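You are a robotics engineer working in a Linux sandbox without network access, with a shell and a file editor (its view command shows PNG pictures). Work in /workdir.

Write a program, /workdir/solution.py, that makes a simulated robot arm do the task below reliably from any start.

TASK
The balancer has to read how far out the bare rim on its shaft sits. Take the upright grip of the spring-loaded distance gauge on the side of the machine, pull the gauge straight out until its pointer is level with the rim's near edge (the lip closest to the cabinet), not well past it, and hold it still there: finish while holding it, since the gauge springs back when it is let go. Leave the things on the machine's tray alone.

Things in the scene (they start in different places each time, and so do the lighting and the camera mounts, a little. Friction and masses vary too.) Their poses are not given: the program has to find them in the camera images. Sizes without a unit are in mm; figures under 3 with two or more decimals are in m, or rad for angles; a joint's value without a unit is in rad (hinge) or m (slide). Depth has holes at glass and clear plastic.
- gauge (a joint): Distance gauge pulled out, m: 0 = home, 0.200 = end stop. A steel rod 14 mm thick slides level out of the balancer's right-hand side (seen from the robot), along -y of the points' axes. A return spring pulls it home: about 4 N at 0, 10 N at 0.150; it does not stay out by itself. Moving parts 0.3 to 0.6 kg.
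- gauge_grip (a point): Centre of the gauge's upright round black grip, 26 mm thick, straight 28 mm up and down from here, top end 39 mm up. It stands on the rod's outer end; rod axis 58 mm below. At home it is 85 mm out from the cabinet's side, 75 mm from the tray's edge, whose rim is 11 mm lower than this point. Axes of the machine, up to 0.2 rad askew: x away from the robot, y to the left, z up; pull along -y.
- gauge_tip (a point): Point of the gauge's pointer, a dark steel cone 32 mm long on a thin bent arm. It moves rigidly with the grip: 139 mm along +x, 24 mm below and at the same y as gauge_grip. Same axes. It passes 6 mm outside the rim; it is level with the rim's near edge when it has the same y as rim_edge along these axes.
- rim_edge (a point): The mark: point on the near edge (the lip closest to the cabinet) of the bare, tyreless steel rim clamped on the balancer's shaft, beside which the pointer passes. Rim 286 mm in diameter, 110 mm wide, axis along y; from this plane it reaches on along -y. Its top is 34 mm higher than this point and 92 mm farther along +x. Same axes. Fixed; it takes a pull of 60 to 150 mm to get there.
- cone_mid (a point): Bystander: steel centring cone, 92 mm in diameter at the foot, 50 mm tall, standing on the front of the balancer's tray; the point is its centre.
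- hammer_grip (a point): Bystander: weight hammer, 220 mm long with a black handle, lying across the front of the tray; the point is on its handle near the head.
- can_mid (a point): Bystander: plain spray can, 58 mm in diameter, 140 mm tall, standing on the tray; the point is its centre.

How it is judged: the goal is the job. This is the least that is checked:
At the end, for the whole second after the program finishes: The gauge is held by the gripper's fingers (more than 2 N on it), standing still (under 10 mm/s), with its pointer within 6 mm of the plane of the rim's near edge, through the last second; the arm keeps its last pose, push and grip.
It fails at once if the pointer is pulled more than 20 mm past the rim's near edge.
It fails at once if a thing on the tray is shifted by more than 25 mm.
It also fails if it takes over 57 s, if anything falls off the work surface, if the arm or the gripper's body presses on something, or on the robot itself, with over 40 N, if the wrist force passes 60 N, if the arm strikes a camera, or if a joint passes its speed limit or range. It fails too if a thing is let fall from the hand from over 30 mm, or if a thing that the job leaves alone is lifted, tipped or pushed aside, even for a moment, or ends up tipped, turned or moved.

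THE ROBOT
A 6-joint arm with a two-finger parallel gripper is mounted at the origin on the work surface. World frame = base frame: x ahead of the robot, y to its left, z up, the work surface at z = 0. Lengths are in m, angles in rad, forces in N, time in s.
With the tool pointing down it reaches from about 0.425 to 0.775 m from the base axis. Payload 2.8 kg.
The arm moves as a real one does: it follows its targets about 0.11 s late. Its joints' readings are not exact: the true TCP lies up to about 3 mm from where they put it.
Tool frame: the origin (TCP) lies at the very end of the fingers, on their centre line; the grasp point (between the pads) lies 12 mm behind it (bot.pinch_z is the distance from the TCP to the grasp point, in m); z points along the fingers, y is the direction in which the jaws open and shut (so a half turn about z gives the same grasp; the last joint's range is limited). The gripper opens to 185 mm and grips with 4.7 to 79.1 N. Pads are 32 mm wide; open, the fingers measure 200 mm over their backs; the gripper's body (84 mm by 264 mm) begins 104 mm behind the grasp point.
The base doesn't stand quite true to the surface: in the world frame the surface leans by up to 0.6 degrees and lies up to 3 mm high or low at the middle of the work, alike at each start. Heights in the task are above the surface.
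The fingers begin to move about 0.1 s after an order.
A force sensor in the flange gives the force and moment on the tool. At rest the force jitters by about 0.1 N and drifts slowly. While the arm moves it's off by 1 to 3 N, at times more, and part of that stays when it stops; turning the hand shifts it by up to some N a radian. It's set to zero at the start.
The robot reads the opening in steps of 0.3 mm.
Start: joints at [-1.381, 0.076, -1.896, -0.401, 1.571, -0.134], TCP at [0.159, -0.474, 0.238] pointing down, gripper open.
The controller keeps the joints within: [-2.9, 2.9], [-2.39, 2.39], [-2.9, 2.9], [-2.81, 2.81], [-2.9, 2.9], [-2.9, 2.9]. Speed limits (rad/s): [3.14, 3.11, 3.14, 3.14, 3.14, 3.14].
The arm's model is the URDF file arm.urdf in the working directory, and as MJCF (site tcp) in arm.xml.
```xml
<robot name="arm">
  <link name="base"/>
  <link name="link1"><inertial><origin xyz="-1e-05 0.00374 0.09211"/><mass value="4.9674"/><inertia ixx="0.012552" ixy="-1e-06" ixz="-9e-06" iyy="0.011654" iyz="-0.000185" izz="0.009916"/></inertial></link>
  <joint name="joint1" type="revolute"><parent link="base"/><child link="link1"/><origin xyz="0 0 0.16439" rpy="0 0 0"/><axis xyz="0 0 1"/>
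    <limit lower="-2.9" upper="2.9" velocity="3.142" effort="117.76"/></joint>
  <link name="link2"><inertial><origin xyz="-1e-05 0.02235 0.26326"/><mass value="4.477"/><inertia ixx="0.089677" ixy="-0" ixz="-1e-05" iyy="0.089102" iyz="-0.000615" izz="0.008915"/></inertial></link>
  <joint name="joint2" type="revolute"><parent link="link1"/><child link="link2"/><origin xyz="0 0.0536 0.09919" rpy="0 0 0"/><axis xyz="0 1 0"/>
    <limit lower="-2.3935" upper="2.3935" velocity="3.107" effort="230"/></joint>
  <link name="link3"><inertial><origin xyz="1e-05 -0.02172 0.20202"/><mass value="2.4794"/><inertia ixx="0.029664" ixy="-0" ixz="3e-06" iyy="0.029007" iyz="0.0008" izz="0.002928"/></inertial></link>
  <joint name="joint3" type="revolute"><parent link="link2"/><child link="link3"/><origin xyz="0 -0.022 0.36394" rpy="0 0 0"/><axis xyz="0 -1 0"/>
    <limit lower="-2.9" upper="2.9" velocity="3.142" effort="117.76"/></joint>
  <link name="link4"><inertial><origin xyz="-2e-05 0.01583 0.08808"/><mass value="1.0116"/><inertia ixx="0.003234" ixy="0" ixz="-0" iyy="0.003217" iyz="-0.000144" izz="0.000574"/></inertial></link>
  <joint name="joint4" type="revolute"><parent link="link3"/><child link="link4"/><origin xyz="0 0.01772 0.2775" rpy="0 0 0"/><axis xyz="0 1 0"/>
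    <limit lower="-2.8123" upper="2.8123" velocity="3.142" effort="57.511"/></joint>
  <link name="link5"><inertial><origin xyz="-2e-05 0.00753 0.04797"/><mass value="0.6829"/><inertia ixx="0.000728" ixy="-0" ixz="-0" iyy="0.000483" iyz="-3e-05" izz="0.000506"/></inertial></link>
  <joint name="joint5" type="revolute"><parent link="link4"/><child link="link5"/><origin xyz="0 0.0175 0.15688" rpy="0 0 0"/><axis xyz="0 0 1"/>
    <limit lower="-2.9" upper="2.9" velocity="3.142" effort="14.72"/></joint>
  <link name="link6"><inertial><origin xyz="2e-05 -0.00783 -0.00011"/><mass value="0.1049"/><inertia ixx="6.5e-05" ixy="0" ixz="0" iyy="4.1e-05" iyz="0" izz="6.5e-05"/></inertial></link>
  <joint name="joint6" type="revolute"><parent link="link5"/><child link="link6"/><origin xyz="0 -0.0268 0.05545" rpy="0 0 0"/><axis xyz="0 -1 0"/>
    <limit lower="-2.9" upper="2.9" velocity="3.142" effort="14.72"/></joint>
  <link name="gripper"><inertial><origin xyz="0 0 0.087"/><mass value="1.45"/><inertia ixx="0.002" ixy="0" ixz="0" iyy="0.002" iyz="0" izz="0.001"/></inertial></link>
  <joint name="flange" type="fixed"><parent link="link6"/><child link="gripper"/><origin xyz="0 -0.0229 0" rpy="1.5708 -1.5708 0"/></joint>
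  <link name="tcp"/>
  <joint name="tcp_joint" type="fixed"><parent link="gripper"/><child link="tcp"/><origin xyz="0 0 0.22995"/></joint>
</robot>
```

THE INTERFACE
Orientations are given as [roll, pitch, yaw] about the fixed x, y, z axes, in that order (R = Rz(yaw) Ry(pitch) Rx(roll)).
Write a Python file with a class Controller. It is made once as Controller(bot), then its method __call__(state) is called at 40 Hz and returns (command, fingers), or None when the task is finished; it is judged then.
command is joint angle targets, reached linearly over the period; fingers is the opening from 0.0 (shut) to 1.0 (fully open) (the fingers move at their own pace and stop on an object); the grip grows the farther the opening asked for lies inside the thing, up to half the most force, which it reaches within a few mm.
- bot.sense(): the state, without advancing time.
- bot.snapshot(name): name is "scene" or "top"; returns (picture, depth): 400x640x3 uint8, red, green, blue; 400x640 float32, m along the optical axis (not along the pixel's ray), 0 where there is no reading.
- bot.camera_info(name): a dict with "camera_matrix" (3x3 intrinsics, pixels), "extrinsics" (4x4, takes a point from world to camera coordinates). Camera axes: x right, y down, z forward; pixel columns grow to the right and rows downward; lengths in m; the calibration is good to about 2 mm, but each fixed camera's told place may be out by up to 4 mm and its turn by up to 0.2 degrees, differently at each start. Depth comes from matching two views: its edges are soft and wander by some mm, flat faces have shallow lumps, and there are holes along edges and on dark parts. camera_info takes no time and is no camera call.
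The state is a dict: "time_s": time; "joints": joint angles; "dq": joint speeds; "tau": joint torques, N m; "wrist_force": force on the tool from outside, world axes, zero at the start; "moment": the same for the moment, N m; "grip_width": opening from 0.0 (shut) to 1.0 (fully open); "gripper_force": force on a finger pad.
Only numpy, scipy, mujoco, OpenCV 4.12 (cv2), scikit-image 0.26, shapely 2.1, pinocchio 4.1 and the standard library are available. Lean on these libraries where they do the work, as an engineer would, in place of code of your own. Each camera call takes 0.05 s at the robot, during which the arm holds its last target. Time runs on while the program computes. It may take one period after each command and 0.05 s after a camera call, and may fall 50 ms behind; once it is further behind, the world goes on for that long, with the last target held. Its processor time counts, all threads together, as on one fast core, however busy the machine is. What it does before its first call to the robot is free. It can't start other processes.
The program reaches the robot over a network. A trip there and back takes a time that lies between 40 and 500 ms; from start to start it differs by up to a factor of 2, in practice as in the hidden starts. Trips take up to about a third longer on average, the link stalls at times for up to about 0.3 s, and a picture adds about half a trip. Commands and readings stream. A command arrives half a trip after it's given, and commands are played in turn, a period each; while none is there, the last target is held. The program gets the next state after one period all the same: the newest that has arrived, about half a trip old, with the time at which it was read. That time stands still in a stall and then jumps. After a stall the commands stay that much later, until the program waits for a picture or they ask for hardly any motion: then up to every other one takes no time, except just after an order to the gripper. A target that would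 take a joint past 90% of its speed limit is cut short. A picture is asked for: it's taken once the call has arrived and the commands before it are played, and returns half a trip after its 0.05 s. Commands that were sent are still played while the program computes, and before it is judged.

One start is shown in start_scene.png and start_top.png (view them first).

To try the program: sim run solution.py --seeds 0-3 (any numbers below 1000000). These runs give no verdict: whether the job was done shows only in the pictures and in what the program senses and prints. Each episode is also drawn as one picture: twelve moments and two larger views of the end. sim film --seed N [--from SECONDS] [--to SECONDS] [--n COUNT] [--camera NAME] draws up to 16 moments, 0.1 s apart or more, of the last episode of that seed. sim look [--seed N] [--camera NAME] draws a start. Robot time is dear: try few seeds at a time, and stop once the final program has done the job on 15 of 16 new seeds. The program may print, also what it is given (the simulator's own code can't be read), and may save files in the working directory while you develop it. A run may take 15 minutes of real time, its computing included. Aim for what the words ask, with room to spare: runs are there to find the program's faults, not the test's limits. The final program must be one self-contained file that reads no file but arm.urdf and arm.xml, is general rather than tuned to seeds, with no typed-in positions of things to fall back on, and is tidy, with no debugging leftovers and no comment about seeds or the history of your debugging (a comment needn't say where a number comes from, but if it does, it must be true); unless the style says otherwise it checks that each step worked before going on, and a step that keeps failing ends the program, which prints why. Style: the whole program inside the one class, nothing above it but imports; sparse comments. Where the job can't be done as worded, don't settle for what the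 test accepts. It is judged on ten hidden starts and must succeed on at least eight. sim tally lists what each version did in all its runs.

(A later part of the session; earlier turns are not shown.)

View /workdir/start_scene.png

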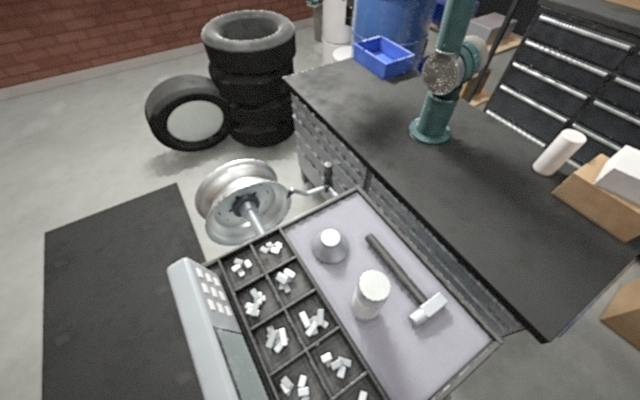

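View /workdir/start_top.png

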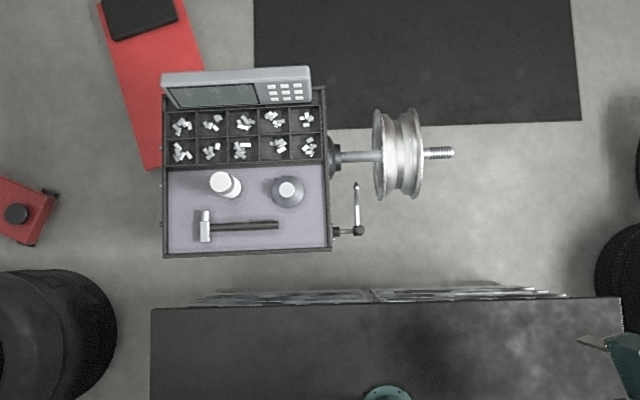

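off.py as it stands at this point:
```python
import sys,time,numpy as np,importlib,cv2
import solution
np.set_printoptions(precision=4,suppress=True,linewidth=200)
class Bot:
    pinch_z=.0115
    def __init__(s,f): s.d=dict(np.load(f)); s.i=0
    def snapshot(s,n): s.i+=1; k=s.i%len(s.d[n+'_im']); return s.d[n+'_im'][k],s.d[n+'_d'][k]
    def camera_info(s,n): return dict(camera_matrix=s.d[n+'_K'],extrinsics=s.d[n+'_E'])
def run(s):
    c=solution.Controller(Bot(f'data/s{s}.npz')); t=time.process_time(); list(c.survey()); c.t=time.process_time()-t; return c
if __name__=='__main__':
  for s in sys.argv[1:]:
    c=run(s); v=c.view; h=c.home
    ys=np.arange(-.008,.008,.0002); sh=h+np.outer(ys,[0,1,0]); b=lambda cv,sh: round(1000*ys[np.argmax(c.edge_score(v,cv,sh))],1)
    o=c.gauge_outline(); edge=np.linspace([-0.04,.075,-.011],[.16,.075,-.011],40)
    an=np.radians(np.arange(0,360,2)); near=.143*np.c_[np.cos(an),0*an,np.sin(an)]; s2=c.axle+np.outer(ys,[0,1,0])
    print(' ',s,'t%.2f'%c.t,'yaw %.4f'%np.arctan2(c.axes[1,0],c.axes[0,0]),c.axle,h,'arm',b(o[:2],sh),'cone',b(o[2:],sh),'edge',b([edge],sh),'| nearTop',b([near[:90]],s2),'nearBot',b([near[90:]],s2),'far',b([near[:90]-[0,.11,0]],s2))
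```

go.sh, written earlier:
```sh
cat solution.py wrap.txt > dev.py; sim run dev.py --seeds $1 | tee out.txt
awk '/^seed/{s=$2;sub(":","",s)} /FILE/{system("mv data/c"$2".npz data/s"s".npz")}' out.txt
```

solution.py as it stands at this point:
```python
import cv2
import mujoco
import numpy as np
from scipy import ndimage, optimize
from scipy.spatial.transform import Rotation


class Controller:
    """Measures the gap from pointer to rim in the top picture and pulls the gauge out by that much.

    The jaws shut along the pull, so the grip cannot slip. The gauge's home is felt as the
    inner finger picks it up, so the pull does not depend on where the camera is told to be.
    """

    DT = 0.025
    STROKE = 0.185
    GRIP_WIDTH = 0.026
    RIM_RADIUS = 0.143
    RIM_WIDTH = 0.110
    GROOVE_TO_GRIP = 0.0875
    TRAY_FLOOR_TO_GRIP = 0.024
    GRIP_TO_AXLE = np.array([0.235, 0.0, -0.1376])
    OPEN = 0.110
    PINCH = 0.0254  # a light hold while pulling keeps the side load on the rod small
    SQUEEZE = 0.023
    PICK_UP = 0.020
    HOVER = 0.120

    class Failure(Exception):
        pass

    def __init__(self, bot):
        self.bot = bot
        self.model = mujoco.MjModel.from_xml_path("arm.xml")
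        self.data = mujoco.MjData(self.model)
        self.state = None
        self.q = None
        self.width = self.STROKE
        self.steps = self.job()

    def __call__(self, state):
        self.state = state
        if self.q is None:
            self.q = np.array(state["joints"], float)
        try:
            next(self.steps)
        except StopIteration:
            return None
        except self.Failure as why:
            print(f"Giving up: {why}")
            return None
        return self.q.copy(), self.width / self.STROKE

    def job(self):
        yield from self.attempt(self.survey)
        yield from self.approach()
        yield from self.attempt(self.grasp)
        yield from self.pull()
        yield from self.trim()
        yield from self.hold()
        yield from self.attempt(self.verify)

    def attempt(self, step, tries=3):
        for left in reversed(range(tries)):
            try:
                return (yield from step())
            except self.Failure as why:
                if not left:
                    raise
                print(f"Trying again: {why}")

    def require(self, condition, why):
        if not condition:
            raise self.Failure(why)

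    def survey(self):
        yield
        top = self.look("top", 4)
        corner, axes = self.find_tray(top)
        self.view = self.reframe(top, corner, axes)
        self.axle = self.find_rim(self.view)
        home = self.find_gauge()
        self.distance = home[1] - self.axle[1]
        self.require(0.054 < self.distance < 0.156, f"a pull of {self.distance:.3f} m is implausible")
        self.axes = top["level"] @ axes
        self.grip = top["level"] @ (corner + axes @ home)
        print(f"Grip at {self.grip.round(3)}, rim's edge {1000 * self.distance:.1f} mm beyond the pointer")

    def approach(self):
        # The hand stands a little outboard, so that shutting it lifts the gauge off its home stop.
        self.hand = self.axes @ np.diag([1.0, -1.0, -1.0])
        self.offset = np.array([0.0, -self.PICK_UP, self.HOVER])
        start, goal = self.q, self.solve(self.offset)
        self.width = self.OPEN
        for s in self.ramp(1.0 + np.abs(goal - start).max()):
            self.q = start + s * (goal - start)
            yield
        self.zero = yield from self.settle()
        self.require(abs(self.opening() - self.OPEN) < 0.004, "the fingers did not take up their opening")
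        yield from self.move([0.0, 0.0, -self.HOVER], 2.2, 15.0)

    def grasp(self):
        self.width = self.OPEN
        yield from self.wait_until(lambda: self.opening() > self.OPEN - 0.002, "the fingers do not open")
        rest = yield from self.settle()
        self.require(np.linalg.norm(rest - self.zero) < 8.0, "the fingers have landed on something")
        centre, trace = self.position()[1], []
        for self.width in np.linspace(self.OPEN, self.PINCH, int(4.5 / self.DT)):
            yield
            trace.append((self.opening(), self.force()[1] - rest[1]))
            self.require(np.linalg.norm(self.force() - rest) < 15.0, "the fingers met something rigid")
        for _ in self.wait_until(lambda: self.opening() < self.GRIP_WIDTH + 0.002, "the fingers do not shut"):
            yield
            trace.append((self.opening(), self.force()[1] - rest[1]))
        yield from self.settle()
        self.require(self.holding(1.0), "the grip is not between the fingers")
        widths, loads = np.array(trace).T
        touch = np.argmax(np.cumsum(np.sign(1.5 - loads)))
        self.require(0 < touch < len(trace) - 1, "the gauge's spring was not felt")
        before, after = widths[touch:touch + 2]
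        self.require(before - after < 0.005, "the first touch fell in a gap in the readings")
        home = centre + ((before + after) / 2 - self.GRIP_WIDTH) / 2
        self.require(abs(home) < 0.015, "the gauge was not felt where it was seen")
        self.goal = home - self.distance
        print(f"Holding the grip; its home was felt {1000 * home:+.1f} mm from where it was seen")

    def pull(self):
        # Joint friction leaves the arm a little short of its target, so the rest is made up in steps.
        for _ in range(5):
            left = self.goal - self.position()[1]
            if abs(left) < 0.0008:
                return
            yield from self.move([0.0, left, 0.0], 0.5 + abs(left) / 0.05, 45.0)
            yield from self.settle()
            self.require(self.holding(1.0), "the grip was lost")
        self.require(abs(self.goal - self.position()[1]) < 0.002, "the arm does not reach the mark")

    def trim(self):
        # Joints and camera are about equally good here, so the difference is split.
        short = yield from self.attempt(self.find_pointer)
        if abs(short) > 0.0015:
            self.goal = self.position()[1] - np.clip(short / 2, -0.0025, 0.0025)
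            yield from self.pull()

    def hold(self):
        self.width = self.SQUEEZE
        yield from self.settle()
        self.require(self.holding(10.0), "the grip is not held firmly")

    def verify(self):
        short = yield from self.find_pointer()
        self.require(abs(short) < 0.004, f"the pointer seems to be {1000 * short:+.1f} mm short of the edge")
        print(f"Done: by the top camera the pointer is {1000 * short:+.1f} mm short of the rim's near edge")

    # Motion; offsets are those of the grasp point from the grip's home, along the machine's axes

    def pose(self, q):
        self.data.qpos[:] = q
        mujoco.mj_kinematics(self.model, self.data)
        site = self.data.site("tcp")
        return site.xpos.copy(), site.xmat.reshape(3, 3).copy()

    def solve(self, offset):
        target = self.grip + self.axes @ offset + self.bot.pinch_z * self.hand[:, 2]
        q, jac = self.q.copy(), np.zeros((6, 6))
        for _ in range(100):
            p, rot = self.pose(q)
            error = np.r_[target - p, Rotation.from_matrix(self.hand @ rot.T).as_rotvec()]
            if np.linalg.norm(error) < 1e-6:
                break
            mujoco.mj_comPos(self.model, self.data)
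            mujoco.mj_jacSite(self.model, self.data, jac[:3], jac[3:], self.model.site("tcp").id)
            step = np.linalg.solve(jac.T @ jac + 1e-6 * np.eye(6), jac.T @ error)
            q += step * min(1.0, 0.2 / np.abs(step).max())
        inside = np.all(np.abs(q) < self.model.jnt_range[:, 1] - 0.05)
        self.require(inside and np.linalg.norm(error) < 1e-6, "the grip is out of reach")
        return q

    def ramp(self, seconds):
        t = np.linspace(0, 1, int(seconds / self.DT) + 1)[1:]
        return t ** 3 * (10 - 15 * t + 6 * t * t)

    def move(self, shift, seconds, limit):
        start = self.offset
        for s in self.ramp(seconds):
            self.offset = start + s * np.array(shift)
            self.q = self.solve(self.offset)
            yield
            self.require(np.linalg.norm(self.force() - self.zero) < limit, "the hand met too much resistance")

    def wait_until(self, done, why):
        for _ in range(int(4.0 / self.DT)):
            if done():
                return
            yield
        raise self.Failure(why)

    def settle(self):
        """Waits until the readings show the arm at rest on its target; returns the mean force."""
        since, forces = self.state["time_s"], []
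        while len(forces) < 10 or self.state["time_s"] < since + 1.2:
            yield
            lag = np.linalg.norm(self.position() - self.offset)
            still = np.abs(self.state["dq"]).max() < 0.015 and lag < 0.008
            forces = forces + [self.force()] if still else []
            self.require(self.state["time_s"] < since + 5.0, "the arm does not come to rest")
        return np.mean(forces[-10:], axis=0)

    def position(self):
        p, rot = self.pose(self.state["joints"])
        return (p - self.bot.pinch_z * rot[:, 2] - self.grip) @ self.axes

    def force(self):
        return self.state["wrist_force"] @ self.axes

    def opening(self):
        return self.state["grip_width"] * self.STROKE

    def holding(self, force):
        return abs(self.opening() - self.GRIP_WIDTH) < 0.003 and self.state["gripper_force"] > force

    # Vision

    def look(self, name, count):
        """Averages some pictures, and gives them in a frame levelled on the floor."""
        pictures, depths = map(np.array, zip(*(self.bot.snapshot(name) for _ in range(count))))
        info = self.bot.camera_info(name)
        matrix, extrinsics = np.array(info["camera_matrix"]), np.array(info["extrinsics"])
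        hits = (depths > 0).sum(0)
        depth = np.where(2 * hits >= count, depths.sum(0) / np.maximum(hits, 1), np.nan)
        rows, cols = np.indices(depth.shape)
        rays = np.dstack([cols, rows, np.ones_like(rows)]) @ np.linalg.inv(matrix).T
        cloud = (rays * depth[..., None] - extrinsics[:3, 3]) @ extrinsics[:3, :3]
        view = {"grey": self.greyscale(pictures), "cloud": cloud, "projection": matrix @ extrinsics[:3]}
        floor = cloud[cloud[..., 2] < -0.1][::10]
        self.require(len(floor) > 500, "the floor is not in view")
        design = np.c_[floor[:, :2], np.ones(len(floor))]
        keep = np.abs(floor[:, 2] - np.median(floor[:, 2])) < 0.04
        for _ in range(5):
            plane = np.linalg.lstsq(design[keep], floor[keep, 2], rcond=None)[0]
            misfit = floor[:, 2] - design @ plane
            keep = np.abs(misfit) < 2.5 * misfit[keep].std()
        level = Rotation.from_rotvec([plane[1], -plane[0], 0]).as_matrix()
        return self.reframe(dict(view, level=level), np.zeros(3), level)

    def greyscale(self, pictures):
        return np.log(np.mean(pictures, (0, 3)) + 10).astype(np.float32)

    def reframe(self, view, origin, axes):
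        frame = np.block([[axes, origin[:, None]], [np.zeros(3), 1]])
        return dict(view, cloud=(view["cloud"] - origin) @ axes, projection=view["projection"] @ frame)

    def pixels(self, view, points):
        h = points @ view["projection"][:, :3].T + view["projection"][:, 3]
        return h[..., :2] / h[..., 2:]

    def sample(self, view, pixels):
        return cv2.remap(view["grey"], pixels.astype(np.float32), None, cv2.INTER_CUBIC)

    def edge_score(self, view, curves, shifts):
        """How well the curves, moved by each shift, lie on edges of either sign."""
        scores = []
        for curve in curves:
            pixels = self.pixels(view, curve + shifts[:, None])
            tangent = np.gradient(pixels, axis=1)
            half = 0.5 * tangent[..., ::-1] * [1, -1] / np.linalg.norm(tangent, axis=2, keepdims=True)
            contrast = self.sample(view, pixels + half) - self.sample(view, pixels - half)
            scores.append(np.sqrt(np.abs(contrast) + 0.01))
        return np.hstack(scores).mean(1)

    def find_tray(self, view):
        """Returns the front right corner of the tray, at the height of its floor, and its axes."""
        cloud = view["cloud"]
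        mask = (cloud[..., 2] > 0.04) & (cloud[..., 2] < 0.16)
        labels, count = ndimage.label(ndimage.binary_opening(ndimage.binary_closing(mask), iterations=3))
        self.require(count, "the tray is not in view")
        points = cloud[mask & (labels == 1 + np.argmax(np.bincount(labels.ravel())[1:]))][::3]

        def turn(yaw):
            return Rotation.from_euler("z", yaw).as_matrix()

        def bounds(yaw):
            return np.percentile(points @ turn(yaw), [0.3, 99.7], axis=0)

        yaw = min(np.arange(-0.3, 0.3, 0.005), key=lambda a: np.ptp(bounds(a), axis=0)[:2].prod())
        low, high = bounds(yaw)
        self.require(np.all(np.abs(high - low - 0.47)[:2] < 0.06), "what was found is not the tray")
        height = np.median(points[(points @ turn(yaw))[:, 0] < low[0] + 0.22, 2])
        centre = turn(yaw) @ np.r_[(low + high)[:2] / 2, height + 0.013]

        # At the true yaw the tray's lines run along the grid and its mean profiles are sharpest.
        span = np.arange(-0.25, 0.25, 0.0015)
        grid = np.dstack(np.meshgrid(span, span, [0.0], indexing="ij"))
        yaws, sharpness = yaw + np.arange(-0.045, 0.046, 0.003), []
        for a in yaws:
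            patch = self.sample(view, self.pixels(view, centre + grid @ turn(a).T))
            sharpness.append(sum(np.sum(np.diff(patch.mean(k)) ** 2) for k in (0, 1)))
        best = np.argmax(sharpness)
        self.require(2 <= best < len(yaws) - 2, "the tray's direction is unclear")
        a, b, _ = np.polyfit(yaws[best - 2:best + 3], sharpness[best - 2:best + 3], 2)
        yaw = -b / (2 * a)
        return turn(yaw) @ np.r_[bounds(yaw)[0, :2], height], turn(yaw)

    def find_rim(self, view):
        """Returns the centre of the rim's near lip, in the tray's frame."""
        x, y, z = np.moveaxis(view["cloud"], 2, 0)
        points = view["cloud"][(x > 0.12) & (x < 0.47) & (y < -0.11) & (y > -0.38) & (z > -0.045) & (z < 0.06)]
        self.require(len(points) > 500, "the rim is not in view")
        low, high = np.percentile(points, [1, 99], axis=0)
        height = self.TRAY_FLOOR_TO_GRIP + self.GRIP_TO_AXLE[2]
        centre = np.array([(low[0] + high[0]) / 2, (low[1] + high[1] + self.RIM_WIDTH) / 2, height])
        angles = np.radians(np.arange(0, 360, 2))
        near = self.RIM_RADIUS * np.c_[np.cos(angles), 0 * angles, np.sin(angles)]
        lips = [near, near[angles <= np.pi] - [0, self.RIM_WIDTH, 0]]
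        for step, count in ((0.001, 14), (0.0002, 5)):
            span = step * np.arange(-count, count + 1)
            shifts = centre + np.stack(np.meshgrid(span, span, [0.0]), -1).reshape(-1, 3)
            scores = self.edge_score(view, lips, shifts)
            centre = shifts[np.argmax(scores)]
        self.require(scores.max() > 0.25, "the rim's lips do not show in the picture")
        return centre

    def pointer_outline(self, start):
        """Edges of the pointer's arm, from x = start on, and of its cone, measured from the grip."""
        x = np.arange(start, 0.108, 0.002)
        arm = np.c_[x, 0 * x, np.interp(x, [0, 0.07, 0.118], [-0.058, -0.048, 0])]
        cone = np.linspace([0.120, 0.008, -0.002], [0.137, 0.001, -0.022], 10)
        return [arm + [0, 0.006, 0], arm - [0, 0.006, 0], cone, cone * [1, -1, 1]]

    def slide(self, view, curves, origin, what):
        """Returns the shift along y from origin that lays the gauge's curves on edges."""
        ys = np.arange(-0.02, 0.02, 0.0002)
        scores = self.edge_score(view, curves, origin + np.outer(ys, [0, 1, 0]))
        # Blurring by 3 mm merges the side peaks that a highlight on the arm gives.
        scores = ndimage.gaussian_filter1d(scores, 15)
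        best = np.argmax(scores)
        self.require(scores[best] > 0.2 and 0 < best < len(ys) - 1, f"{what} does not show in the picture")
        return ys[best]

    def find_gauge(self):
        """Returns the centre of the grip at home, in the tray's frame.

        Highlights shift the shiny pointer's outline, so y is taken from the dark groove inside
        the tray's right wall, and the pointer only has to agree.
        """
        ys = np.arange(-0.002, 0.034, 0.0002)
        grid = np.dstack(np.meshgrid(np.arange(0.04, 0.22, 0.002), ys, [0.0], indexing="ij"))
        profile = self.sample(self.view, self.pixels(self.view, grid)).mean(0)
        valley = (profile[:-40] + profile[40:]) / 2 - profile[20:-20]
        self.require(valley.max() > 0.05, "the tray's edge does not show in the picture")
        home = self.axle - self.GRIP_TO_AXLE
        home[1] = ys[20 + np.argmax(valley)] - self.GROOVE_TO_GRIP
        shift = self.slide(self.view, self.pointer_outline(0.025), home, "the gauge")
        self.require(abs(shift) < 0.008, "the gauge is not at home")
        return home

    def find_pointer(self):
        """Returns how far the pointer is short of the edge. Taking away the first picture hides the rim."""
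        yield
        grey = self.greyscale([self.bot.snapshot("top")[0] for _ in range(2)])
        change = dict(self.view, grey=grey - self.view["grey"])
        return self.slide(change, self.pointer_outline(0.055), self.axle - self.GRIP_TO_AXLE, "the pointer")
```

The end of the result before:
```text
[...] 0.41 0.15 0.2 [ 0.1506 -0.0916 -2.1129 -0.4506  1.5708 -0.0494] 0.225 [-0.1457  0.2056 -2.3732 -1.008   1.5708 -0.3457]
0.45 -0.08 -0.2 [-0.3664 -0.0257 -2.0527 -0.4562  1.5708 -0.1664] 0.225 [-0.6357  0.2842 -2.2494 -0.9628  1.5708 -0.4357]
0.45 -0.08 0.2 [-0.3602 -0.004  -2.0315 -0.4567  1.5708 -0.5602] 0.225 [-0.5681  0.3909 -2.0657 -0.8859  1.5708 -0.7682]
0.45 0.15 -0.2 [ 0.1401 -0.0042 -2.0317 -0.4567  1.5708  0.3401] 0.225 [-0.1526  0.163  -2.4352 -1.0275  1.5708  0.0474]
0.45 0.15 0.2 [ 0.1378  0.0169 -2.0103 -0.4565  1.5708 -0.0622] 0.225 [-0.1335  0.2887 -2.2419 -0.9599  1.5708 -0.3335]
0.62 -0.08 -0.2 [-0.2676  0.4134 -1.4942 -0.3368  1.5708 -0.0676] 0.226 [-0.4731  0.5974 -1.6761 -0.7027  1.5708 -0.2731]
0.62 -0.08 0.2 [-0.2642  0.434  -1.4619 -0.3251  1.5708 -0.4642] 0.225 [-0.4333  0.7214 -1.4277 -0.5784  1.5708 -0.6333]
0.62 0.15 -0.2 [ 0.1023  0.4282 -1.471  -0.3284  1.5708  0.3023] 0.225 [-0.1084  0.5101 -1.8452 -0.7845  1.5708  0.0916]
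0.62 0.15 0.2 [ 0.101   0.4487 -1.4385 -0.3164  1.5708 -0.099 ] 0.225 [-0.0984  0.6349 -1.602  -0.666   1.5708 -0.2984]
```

```bash
cd /workdir; cat > ed.py <<'E'
s=open('solution.py').read()
s=s.replace("import ndimage, optimize","import ndimage")
s=s.replace("so the grip cannot slip. The gauge's home is felt as the\n    inner finger picks it up, so the pull does not depend on where the camera is told to be.","so it does not rely on friction. The gauge's home is felt as\n    the inner finger picks it up, so the pull does not depend on where the camera is told to be.")
s=s.replace("""        for self.width in np.linspace(self.OPEN, self.PINCH, int(4.5 / self.DT)):
""","""        for width in np.linspace(self.OPEN, self.PINCH, int(4.5 / self.DT)):
            self.width = width
""")
s=s.replace('self.look("top", 4)','self.look()').replace("def look(self, name, count):","def look(self, count=4):").replace("self.bot.snapshot(name)",'self.bot.snapshot("top")').replace("camera_info(name)",'camera_info("top")').replace("Averages some pictures,","Averages some top pictures,")
s=s.replace("""        self.state = None
        self.q = None
""","""        self.state = self.q = None
        self.view = self.axle = self.distance = self.axes = self.grip = None
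        self.hand = self.offset = self.zero = self.goal = None
""")
open('solution.py','w').write(s)
E
python3 ed.py; python3 off.py 2>&1 | tail -1; python3 -c "
from off import *
run(1)" && sim run solution.py --seeds 100-103
```

```text
Grip at [0.572 0.073 0.114], rim's edge 109.8 mm beyond the pointer
seed 100: ran (22.51 s, 0.27 s of it while the program computed)
  peaks (forces smoothed over 0.04 s; joint_speed as a share of its limit): {'wrist_N': 22.78, 'joint_speed': 0.34}
  printed:
    Grip at [0.486 0.075 0.118], rim's edge 95.7 mm beyond the pointer
    Holding the grip; its home was felt +5.6 mm from where it was seen
    Giving up: the grip is not held firmly
seed 101: ran (25.39 s, 0.25 s of it while the program computed)
  peaks (forces smoothed over 0.04 s; joint_speed as a share of its limit): {'wrist_N': 12.12, 'joint_speed': 0.33}
  printed:
    Grip at [ 0.56  -0.005  0.124], rim's edge 65.1 mm beyond the pointer
    Holding the grip; its home was felt +0.4 mm from where it was seen
    Done: by the top camera the pointer is +1.2 mm short of the rim's near edge
seed 102: ran (23.5 s, 0.29 s of it while the program computed)
  peaks (forces smoothed over 0.04 s; joint_speed as a share of its limit): {'wrist_N': 21.51, 'joint_speed': 0.34}
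  printed:
    Grip at [0.465 0.057 0.115], rim's edge 107.8 mm beyond the pointer
    Holding the grip; its home was felt -2.6 mm from where it was seen
    Done: by the top camera the pointer is +0.4 mm short of the rim's near edge
seed 103: ran (23.06 s, 0.26 s of it while the program computed)
  peaks (forces smoothed over 0.04 s; joint_speed as a share of its limit): {'wrist_N': 22.23, 'joint_speed': 0.32}
  printed:
    Grip at [ 0.55  -0.037  0.116], rim's edge 139.9 mm beyond the pointer
    Holding the grip; its home was felt -5.0 mm from where it was seen
    Done: by the top camera the pointer is +1.0 mm short of the rim's near edge
seed 100 drawn, picture: /workdir/pics/film_18_100.png
seed 101 drawn, picture: /workdir/pics/film_18_101.png
seed 102 drawn, picture: /workdir/pics/film_18_102.png
seed 103 drawn, picture: /workdir/pics/film_18_103.png
4 run
```

```bash
cd /workdir; sh go.sh 100; python3 -c "
import numpy as np
np.set_printoptions(precision=1,suppress=True,linewidth=250,threshold=100000)
L=np.load('data/s100.npz')['log']; L[:,[1,2,3,4,5,6,10,11,13]]*=1000; print(L[L[:,0]>13][::8,:14])"; python3 chk.py 100
```

View /workdir/pics/film_18_100.png

```text
seed 100: stopped at 0.00 s: the program stopped with an error, or used up its computing time (0.0 s)
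  peaks (forces smoothed over 0.04 s; joint_speed as a share of its limit): {'wrist_N': 0.0, 'joint_speed': 0.0}
  printed:
    Traceback (most recent call last):
      File "/workdir/dev.py", line 386, in __call__
        if hasattr(s,'offset'): s.log.append(np.r_[st['time_s'],s.offset,s.position(),s.force(),s.width,s.opening(),st['gripper_force'],abs(st['dq']).max(),s.q,st['joints'],st['tau'],st['moment']])
                                                                         ~~~~~~~~~~^^
      File "/workdir/dev.py", line 213, in position
        return (p - self.bot.pinch_z * rot[:, 2] - self.grip) @ self.axes
                ~~~~~~~~~~~~~~~~~~~~~~~~~~~~~~~~~^~~~~~~~~~~
    TypeError: unsupported operand type(s) for -: 'float' and 'NoneType'
1 run
Traceback (most recent call last):
  File "<string>", line 4, in <module>
    L=np.load('data/s100.npz')['log']; L[:,[1,2,3,4,5,6,10,11,13]]*=1000; print(L[L[:,0]>13][::8,:14])
      ~~~~~~~^^^^^^^^^^^^^^^^^
FileNotFoundError: [Errno 2] No such file or directory: 'data/s100.npz'
Traceback (most recent call last):
  File "/workdir/chk.py", line 4, in <module>
    c=run(s); d=c.bot.d; c.home=c.find_gauge()
  File "/workdir/off.py", line 10, in run
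    c=solution.Controller(Bot(f'data/s{s}.npz')); t=time.process_time(); list(c.survey()); c.t=time.process_time()-t; return c
                          ~~~^^^^^^^^^^^^^^^^^^
  File "/workdir/off.py", line 6, in __init__
    def __init__(s,f): s.d=dict(np.load(f)); s.i=0
                                ~~~~~~~^^^
FileNotFoundError: [Errno 2] No such file or directory: 'data/s100.npz'
```

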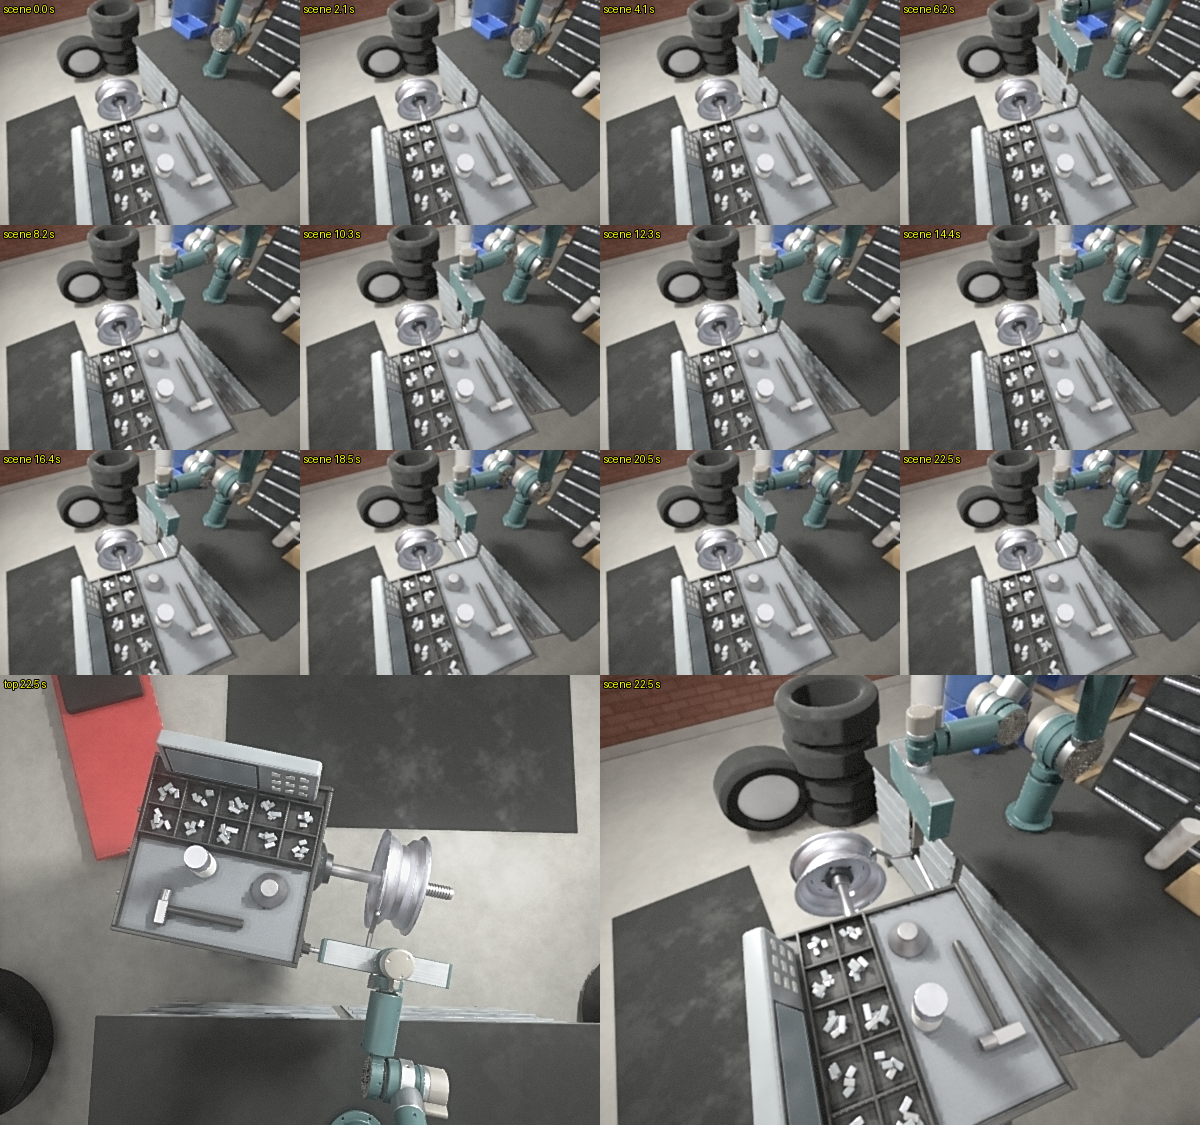

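```bash
cd /workdir; sed -i "s/hasattr(s,'offset')/s.offset is not None/" wrap.txt; sh go.sh 100; python3 -c "
import numpy as np
np.set_printoptions(precision=1,suppress=True,linewidth=250,threshold=100000)
L=np.load('data/s100.npz')['log']; L[:,[1,2,3,4,5,6,10,11,13]]*=1000; print(L[L[:,0]>13][::8,:14])"; python3 chk.py 100
```

```text
seed 100: ran (25.92 s, 0.27 s of it while the program computed)
  peaks (forces smoothed over 0.04 s; joint_speed as a share of its limit): {'wrist_N': 22.71, 'joint_speed': 0.34}
  printed:
    Grip at [0.486 0.075 0.118], rim's edge 95.7 mm beyond the pointer
    Holding the grip; its home was felt +5.6 mm from where it was seen
    Giving up: the grip is not held firmly
    FILE 1393247
seed 100 drawn, picture: /workdir/pics/film_20_100.png
1 run
[[ 13.    0.  -20.    0.   -0.3 -19.9  -0.3   2.8   7.2  -1.3  32.   40.    2.7   4.8]
 [ 13.2   0.  -20.    0.   -0.3 -19.9  -0.3   2.6   6.9  -1.5  28.2  36.5   2.6   2.6]
 [ 13.4   0.  -20.    0.   -0.3 -19.9  -0.3   2.9   7.4  -1.5  25.4  32.6   2.8   2.4]
 [ 13.6   0.  -20.    0.   -0.3 -19.9  -0.3   3.    7.4  -1.7  25.4  28.8   2.8   5.6]
 [ 13.8   0.  -20.    0.   -0.3 -19.9  -0.3   3.6   7.2  -1.9  25.4  25.6   7.5   2.3]
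 [ 14.    0.  -20.    0.   -0.3 -19.9  -0.3   3.6   7.4  -2.1  25.4  25.6   9.7   2.5]
 [ 14.2   0.  -20.    0.   -0.3 -19.9  -0.3   3.6   7.3  -2.2  25.4  25.6   9.7   3.9]
 [ 14.4   0.  -20.    0.   -0.3 -19.9  -0.3   3.5   7.1  -1.9  25.4  25.6   9.7   2.2]
 [ 14.6   0.  -20.    0.   -0.3 -19.9  -0.3   3.6   7.1  -2.1  25.4  25.6   9.7   2.6]
 [ 14.8   0.  -20.    0.   -0.3 -19.9  -0.3   3.7   7.2  -2.   25.4  25.6   9.7   2.5]
 [ 16.8   0.  -20.3   0.   -0.3 -19.9  -0.3   3.6   7.1  -2.1  25.4  25.6   9.7   3.1]
 [ 17.    0.  -23.3   0.   -0.3 -19.9  -0.3   3.4   7.2  -2.   25.4  25.6   9.7   3. ]
 [ 17.2   0.  -30.5   0.   -0.3 -20.   -0.3   3.2   7.6  -1.9  25.4  25.6   9.7  13.4]
 [ 17.4   0.  -41.6   0.   -0.1 -22.1  -0.6  -8.4   7.5  17.7  25.4  25.6   9.7  57.7]
 [ 17.6   0.  -55.1   0.    0.2 -28.9  -0.8  -8.1   8.1  19.1  25.4  25.6   9.7  94.3]
 [ 17.8   0.  -68.5   0.    0.3 -39.9  -0.8  -7.2   9.4  19.   25.4  25.6   9.7 132.5]
 [ 18.    0.  -79.7   0.    0.3 -53.3  -0.8  -7.5   9.3  18.7  25.4  25.6   9.8 149. ]
 [ 18.2   0.  -86.9   0.    0.3 -66.7  -0.9  -6.6   9.7  17.6  25.4  25.6   9.8 135.7]
 [ 18.4   0.  -89.9   0.    0.3 -77.8  -0.9  -6.2   9.3  17.4  25.4  25.6   9.8 100.4]
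 [ 18.6   0.  -90.2   0.    0.3 -84.8  -0.9  -5.9   9.4  17.2  25.4  25.6   9.8  56.2]
 [ 18.8   0.  -90.2   0.    0.3 -88.   -0.9  -6.2   9.8  17.4  25.4  25.6   9.8  12.9]
 [ 19.    0.  -90.2   0.    0.3 -88.4  -0.9  -6.   10.2  17.3  25.4  25.6   9.8   2.6]
 [ 19.2   0.  -90.2   0.    0.3 -88.4  -0.9  -6.   10.   17.3  25.4  25.6   9.8   2.9]
 [ 19.4   0.  -90.2   0.    0.3 -88.4  -0.9  -5.8   9.8  17.1  25.4  25.6   9.8   4.5]
 [ 19.6   0.  -90.2   0.    0.3 -88.4  -0.9  -5.9   9.9  17.3  25.4  25.6   9.8   2. ]
 [ 19.8   0.  -90.2   0.    0.3 -88.4  -0.9  -5.8  10.   17.2  25.4  25.6   9.8   2.4]
 [ 20.    0.  -91.    0.    0.3 -88.4  -0.9  -6.    9.9  17.2  25.4  25.6   9.8   2.8]
 [ 20.2   0.  -91.9   0.    0.3 -88.4  -0.9  -5.9   9.8  17.3  25.4  25.6   9.8   1.9]
 [ 20.4   0.  -91.9   0.    0.4 -89.1  -0.9  -5.9  10.   17.9  25.4  25.6   9.8  17. ]
 [ 20.6   0.  -91.9   0.    0.3 -90.   -0.9  -5.   10.2  17.2  25.4  25.6   9.8   4.6]
 [ 20.8   0.  -91.9   0.    0.3 -90.1  -0.9  -5.2  10.3  17.1  25.4  25.6   9.8   2. ]
 [ 21.    0.  -91.9   0.    0.3 -90.1  -0.9  -5.1  10.2  17.2  25.4  25.6   9.8   3.5]
 [ 21.2   0.  -91.9   0.    0.3 -90.1  -0.9  -5.2  10.1  17.2  25.4  25.6   9.8   2.8]
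 [ 21.4   0.  -91.9   0.    0.3 -90.1  -0.9  -5.1  10.2  17.3  25.4  25.6   9.8   1.2]
 [ 22.5   0.  -91.9   0.    0.3 -90.1  -0.9  -5.2  10.3  17.1  23.   25.6   9.8   2.7]
 [ 22.7   0.  -91.9   0.    0.3 -90.1  -0.9  -5.   10.2  17.2  23.   25.6   9.8   3.8]]
Grip at [0.486 0.075 0.118], rim's edge 95.7 mm beyond the pointer
   100 yaw -0.185 home [ 0.0485 -0.0679  0.024 ]   1.0 (0.47/0.39) rim ['  0.0 (0.44/0.29)', '  1.0 (0.41/0.31)', ' -1.2 (0.51/0.30)', '  0.6 (0.46/0.38)']
      g kin 70.2 vis-kin raw   1.2 (0.51/0.37) diff   1.2 (0.51/0.43)
      e kin 0.0 vis-kin raw   1.8 (0.42/0.37) diff   1.6 (0.41/0.36)
```

```bash
cd /workdir; cat > ed.py <<'E'
s=open('solution.py').read()
s=s.replace('''        since, forces = self.state["time_s"], []
        while len(forces) < 10 or self.state["time_s"] < since + 1.2:
''','''        for _ in range(int(0.4 / self.DT)):
            yield
        since, forces = self.state["time_s"], []
        while len(forces) < 10 or self.state["time_s"] < since + 0.9:
''')
s=s.replace('''        yield from self.settle()
        self.require(self.holding(10.0), "the grip is not held firmly")
''','''        yield from self.wait_until(lambda: self.holding(15.0), "the grip is not held firmly")
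        yield from self.settle()
''')
s=s.replace('''        print(f"Done:''','''        self.require(self.holding(15.0), "the grip was lost")
        print(f"Done:''')
open('solution.py','w').write(s)
E
python3 ed.py; sim run solution.py --seeds 200-203 && sim run solution.py --seeds 204-207
```

```text
seed 200: ran (24.91 s, 0.29 s of it while the program computed)
  peaks (forces smoothed over 0.04 s; joint_speed as a share of its limit): {'wrist_N': 20.66, 'joint_speed': 0.34}
  printed:
    Grip at [0.483 0.074 0.123], rim's edge 98.9 mm beyond the pointer
    Holding the grip; its home was felt +4.2 mm from where it was seen
    Done: by the top camera the pointer is +1.2 mm short of the rim's near edge
seed 201: ran (23.95 s, 0.25 s of it while the program computed)
  peaks (forces smoothed over 0.04 s; joint_speed as a share of its limit): {'wrist_N': 14.99, 'joint_speed': 0.33}
  printed:
    Grip at [0.566 0.028 0.113], rim's edge 103.3 mm beyond the pointer
    Holding the grip; its home was felt -4.1 mm from where it was seen
    Done: by the top camera the pointer is +0.4 mm short of the rim's near edge
seed 202: ran (24.0 s, 0.28 s of it while the program computed)
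  peaks (forces smoothed over 0.04 s; joint_speed as a share of its limit): {'wrist_N': 19.0, 'joint_speed': 0.33}
  printed:
    Grip at [0.528 0.003 0.115], rim's edge 110.1 mm beyond the pointer
    Holding the grip; its home was felt -0.5 mm from where it was seen
    Done: by the top camera the pointer is +0.4 mm short of the rim's near edge
seed 203: ran (24.33 s, 0.28 s of it while the program computed)
  peaks (forces smoothed over 0.04 s; joint_speed as a share of its limit): {'wrist_N': 24.73, 'joint_speed': 0.33}
  printed:
    Grip at [0.503 0.026 0.114], rim's edge 71.8 mm beyond the pointer
    Holding the grip; its home was felt -4.5 mm from where it was seen
    Done: by the top camera the pointer is +0.4 mm short of the rim's near edge
seed 200 drawn, picture: /workdir/pics/film_24_200.png
seed 201 drawn, picture: /workdir/pics/film_24_201.png
seed 202 drawn, picture: /workdir/pics/film_24_202.png
seed 203 drawn, picture: /workdir/pics/film_24_203.png
4 run
seed 204: ran (25.47 s, 0.27 s of it while the program computed)
  peaks (forces smoothed over 0.04 s; joint_speed as a share of its limit): {'wrist_N': 23.12, 'joint_speed': 0.35}
  printed:
    Grip at [0.489 0.095 0.113], rim's edge 131.7 mm beyond the pointer
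    Holding the grip; its home was felt +1.9 mm from where it was seen
    Done: by the top camera the pointer is +0.8 mm short of the rim's near edge
seed 205: ran (24.84 s, 0.25 s of it while the program computed)
  peaks (forces smoothed over 0.04 s; joint_speed as a share of its limit): {'wrist_N': 22.18, 'joint_speed': 0.33}
  printed:
    Grip at [0.511 0.009 0.113], rim's edge 138.6 mm beyond the pointer
    Holding the grip; its home was felt -2.2 mm from where it was seen
    Done: by the top camera the pointer is +0.4 mm short of the rim's near edge
seed 206: ran (24.87 s, 0.29 s of it while the program computed)
  peaks (forces smoothed over 0.04 s; joint_speed as a share of its limit): {'wrist_N': 22.85, 'joint_speed': 0.33}
  printed:
    Grip at [0.519 0.021 0.112], rim's edge 139.7 mm beyond the pointer
    Holding the grip; its home was felt -0.1 mm from where it was seen
    Done: by the top camera the pointer is +1.0 mm short of the rim's near edge
seed 207: ran (23.98 s, 0.33 s of it while the program computed)
  peaks (forces smoothed over 0.04 s; joint_speed as a share of its limit): {'wrist_N': 13.88, 'joint_speed': 0.33}
  printed:
    Grip at [0.503 0.02  0.117], rim's edge 106.1 mm beyond the pointer
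    Holding the grip; its home was felt -1.2 mm from where it was seen
    Done: by the top camera the pointer is -0.0 mm short of the rim's near edge
seed 204 drawn, picture: /workdir/pics/film_28_204.png
seed 205 drawn, picture: /workdir/pics/film_28_205.png
seed 206 drawn, picture: /workdir/pics/film_28_206.png
seed 207 drawn, picture: /workdir/pics/film_28_207.png
4 run
```

```bash
cd /workdir; sim run solution.py --seeds 208-211 && sim run solution.py --seeds 212-215; sim tally
python3 - <<'E'
import cv2,glob,numpy as np
o=[]
for s in range(200,216):
    im=cv2.imread(glob.glob(f'pics/film_*_{s}.png')[0]); r=cv2.resize(im[675+70:675+330,230:470],None,fx=2,fy=2,interpolation=2); cv2.putText(r,str(s),(5,25),0,.8,(0,255,255),2); o.append(r)
cv2.imwrite('a.png',np.vstack([np.hstack(o[i:i+4]) for i in range(0,16,4)]))
E
```

View /workdir/a.png

```text
seed 208: ran (24.2 s, 0.23 s of it while the program computed)
  peaks (forces smoothed over 0.04 s; joint_speed as a share of its limit): {'wrist_N': 18.93, 'joint_speed': 0.34}
  printed:
    Grip at [0.556 0.05  0.114], rim's edge 79.1 mm beyond the pointer
    Holding the grip; its home was felt +0.3 mm from where it was seen
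    Done: by the top camera the pointer is +0.2 mm short of the rim's near edge
seed 209: ran (23.44 s, 0.3 s of it while the program computed)
  peaks (forces smoothed over 0.04 s; joint_speed as a share of its limit): {'wrist_N': 20.84, 'joint_speed': 0.35}
  printed:
    Grip at [0.44  0.077 0.116], rim's edge 81.8 mm beyond the pointer
    Holding the grip; its home was felt +4.1 mm from where it was seen
    Done: by the top camera the pointer is +0.6 mm short of the rim's near edge
seed 210: ran (23.97 s, 0.28 s of it while the program computed)
  peaks (forces smoothed over 0.04 s; joint_speed as a share of its limit): {'wrist_N': 17.0, 'joint_speed': 0.34}
  printed:
    Grip at [0.547 0.041 0.119], rim's edge 98.0 mm beyond the pointer
    Holding the grip; its home was felt +5.7 mm from where it was seen
    Done: by the top camera the pointer is +1.6 mm short of the rim's near edge
seed 211: ran (23.65 s, 0.28 s of it while the program computed)
  peaks (forces smoothed over 0.04 s; joint_speed as a share of its limit): {'wrist_N': 13.92, 'joint_speed': 0.33}
  printed:
    Grip at [ 0.526 -0.005  0.118], rim's edge 59.0 mm beyond the pointer
    Holding the grip; its home was felt -0.4 mm from where it was seen
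    Done: by the top camera the pointer is +1.0 mm short of the rim's near edge
seed 208 drawn, picture: /workdir/pics/film_32_208.png
seed 209 drawn, picture: /workdir/pics/film_32_209.png
seed 210 drawn, picture: /workdir/pics/film_32_210.png
seed 211 drawn, picture: /workdir/pics/film_32_211.png
4 run
seed 212: ran (26.92 s, 0.24 s of it while the program computed)
  peaks (forces smoothed over 0.04 s; joint_speed as a share of its limit): {'wrist_N': 23.91, 'joint_speed': 0.33}
  printed:
    Grip at [ 0.555 -0.029  0.118], rim's edge 135.7 mm beyond the pointer
    Holding the grip; its home was felt +0.9 mm from where it was seen
    Done: by the top camera the pointer is +1.0 mm short of the rim's near edge
seed 213: ran (24.67 s, 0.33 s of it while the program computed)
  peaks (forces smoothed over 0.04 s; joint_speed as a share of its limit): {'wrist_N': 24.55, 'joint_speed': 0.34}
  printed:
    Grip at [0.511 0.068 0.12 ], rim's edge 73.5 mm beyond the pointer
    Holding the grip; its home was felt -1.8 mm from where it was seen
    Done: by the top camera the pointer is -0.0 mm short of the rim's near edge
seed 214: ran (25.37 s, 0.2 s of it while the program computed)
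  peaks (forces smoothed over 0.04 s; joint_speed as a share of its limit): {'wrist_N': 15.53, 'joint_speed': 0.33}
  printed:
    Grip at [ 0.533 -0.015  0.119], rim's edge 74.6 mm beyond the pointer
    Holding the grip; its home was felt +0.5 mm from where it was seen
    Done: by the top camera the pointer is +1.2 mm short of the rim's near edge
seed 215: ran (25.56 s, 0.29 s of it while the program computed)
  peaks (forces smoothed over 0.04 s; joint_speed as a share of its limit): {'wrist_N': 16.69, 'joint_speed': 0.32}
  printed:
    Grip at [ 0.591 -0.073  0.118], rim's edge 141.3 mm beyond the pointer
    Holding the grip; its home was felt +1.1 mm from where it was seen
    Done: by the top camera the pointer is +1.6 mm short of the rim's near edge
seed 212 drawn, picture: /workdir/pics/film_36_212.png
seed 213 drawn, picture: /workdir/pics/film_36_213.png
seed 214 drawn, picture: /workdir/pics/film_36_214.png
seed 215 drawn, picture: /workdir/pics/film_36_215.png
4 run
version 1, cap.py: 4 runs, on seeds 0-3; peak wrist force 0 N, highest fall 0 mm, largest shift of a thing to be left alone 0 mm
version 2, dev.py: 1 runs, on seeds 4; peak wrist force 35 N, highest fall 0 mm, largest shift of a thing to be left alone 0 mm
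version 3, exp.py: 1 runs, on seeds 4; peak wrist force 22 N, highest fall 0 mm, largest shift of a thing to be left alone 0 mm
version 4, dev.py: 4 runs, on seeds 1,5-7; peak wrist force 22 N, highest fall 0 mm, largest shift of a thing to be left alone 0 mm
version 5, dev.py: 4 runs, on seeds 1,8-10; peak wrist force 25 N, highest fall 0 mm, largest shift of a thing to be left alone 0 mm
version 6, solution.py: 4 runs, on seeds 100-103; peak wrist force 23 N, highest fall 0 mm, largest shift of a thing to be left alone 0 mm
version 7, dev.py: 1 runs, on seeds 100; peak wrist force 0 N, highest fall 0 mm, largest shift of a thing to be left alone 0 mm
version 8, dev.py: 1 runs, on seeds 100; peak wrist force 23 N, highest fall 0 mm, largest shift of a thing to be left alone 0 mm
version 9, solution.py as it stands: 16 runs, on seeds 200-215; peak wrist force 25 N, highest fall 0 mm, largest shift of a thing to be left alone 0 mm
```

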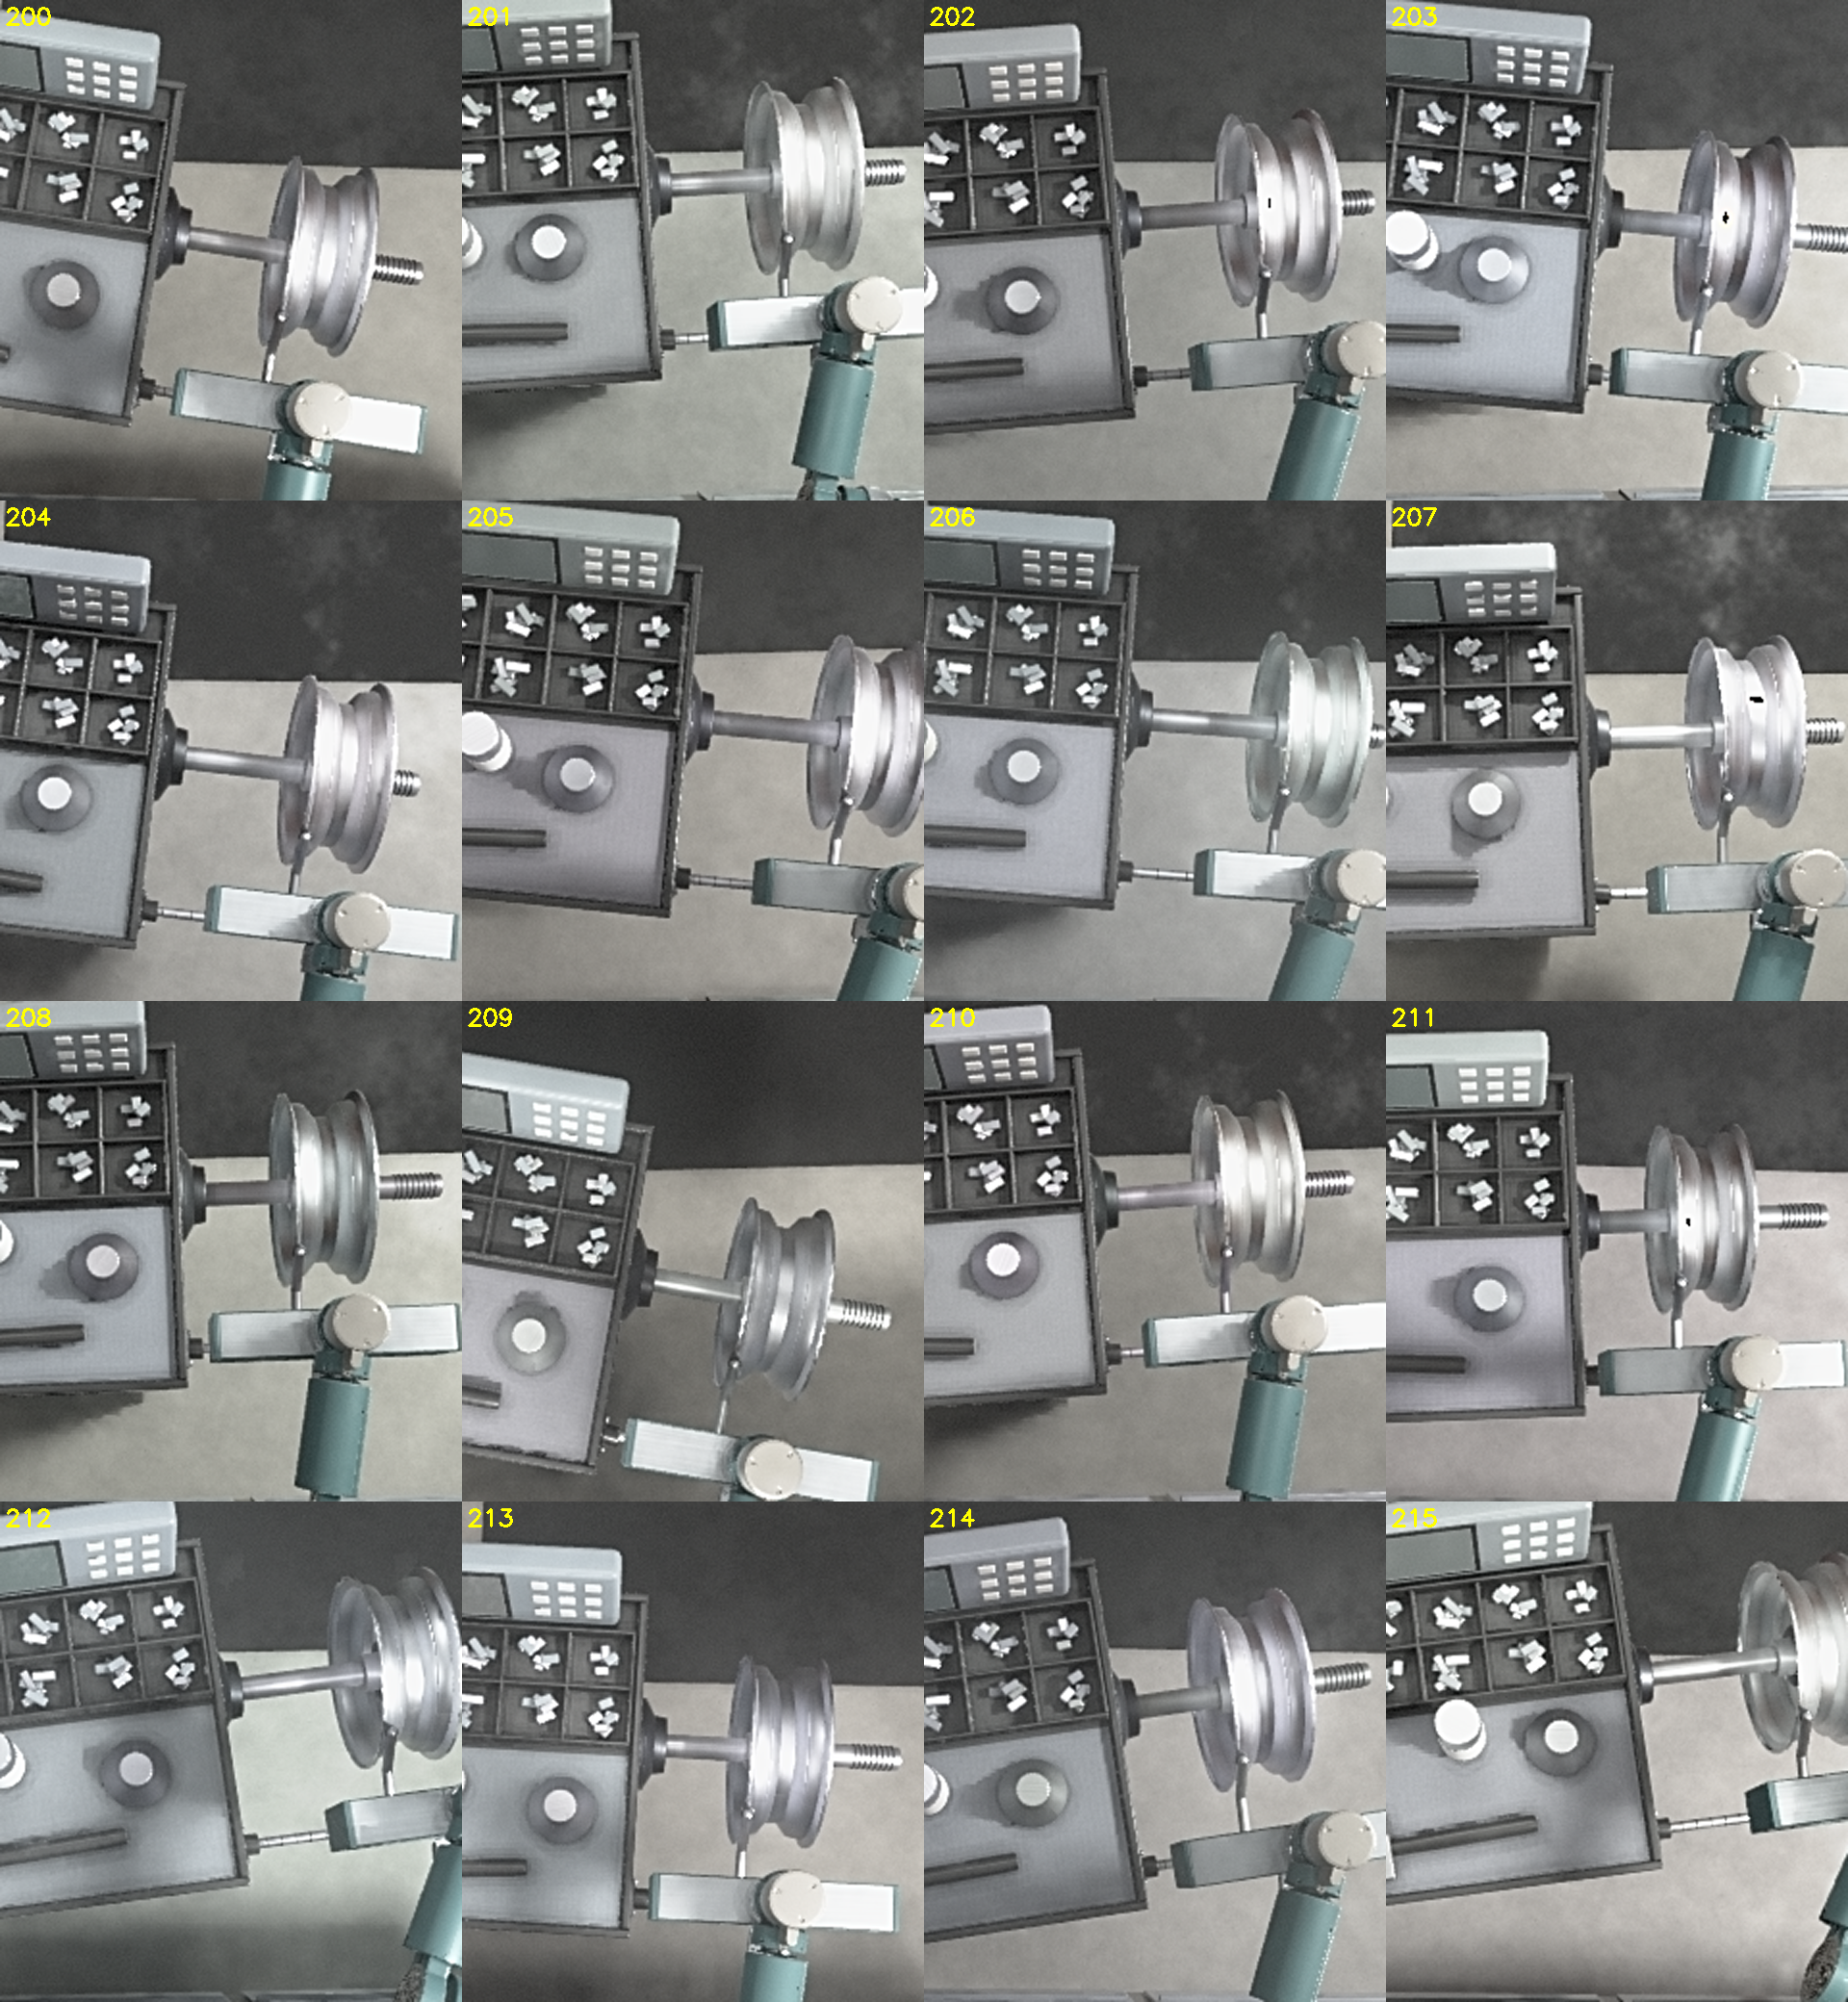

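```bash
cd /workdir; rm -rf cap.py v.py u.py p.py p2.py off.py chk.py det.py tr.py ed.py exp.py dev.py wrap.txt go.sh out.txt a.png b.png data __pycache__; ls; sim tally | tail -1
```

```text
arm.urdf
arm.xml
pics
solution.py
start_scene.png
start_top.png
version 9, solution.py as it stands: 16 runs, on seeds 200-215; peak wrist force 25 N, highest fall 0 mm, largest shift of a thing to be left alone 0 mm
```

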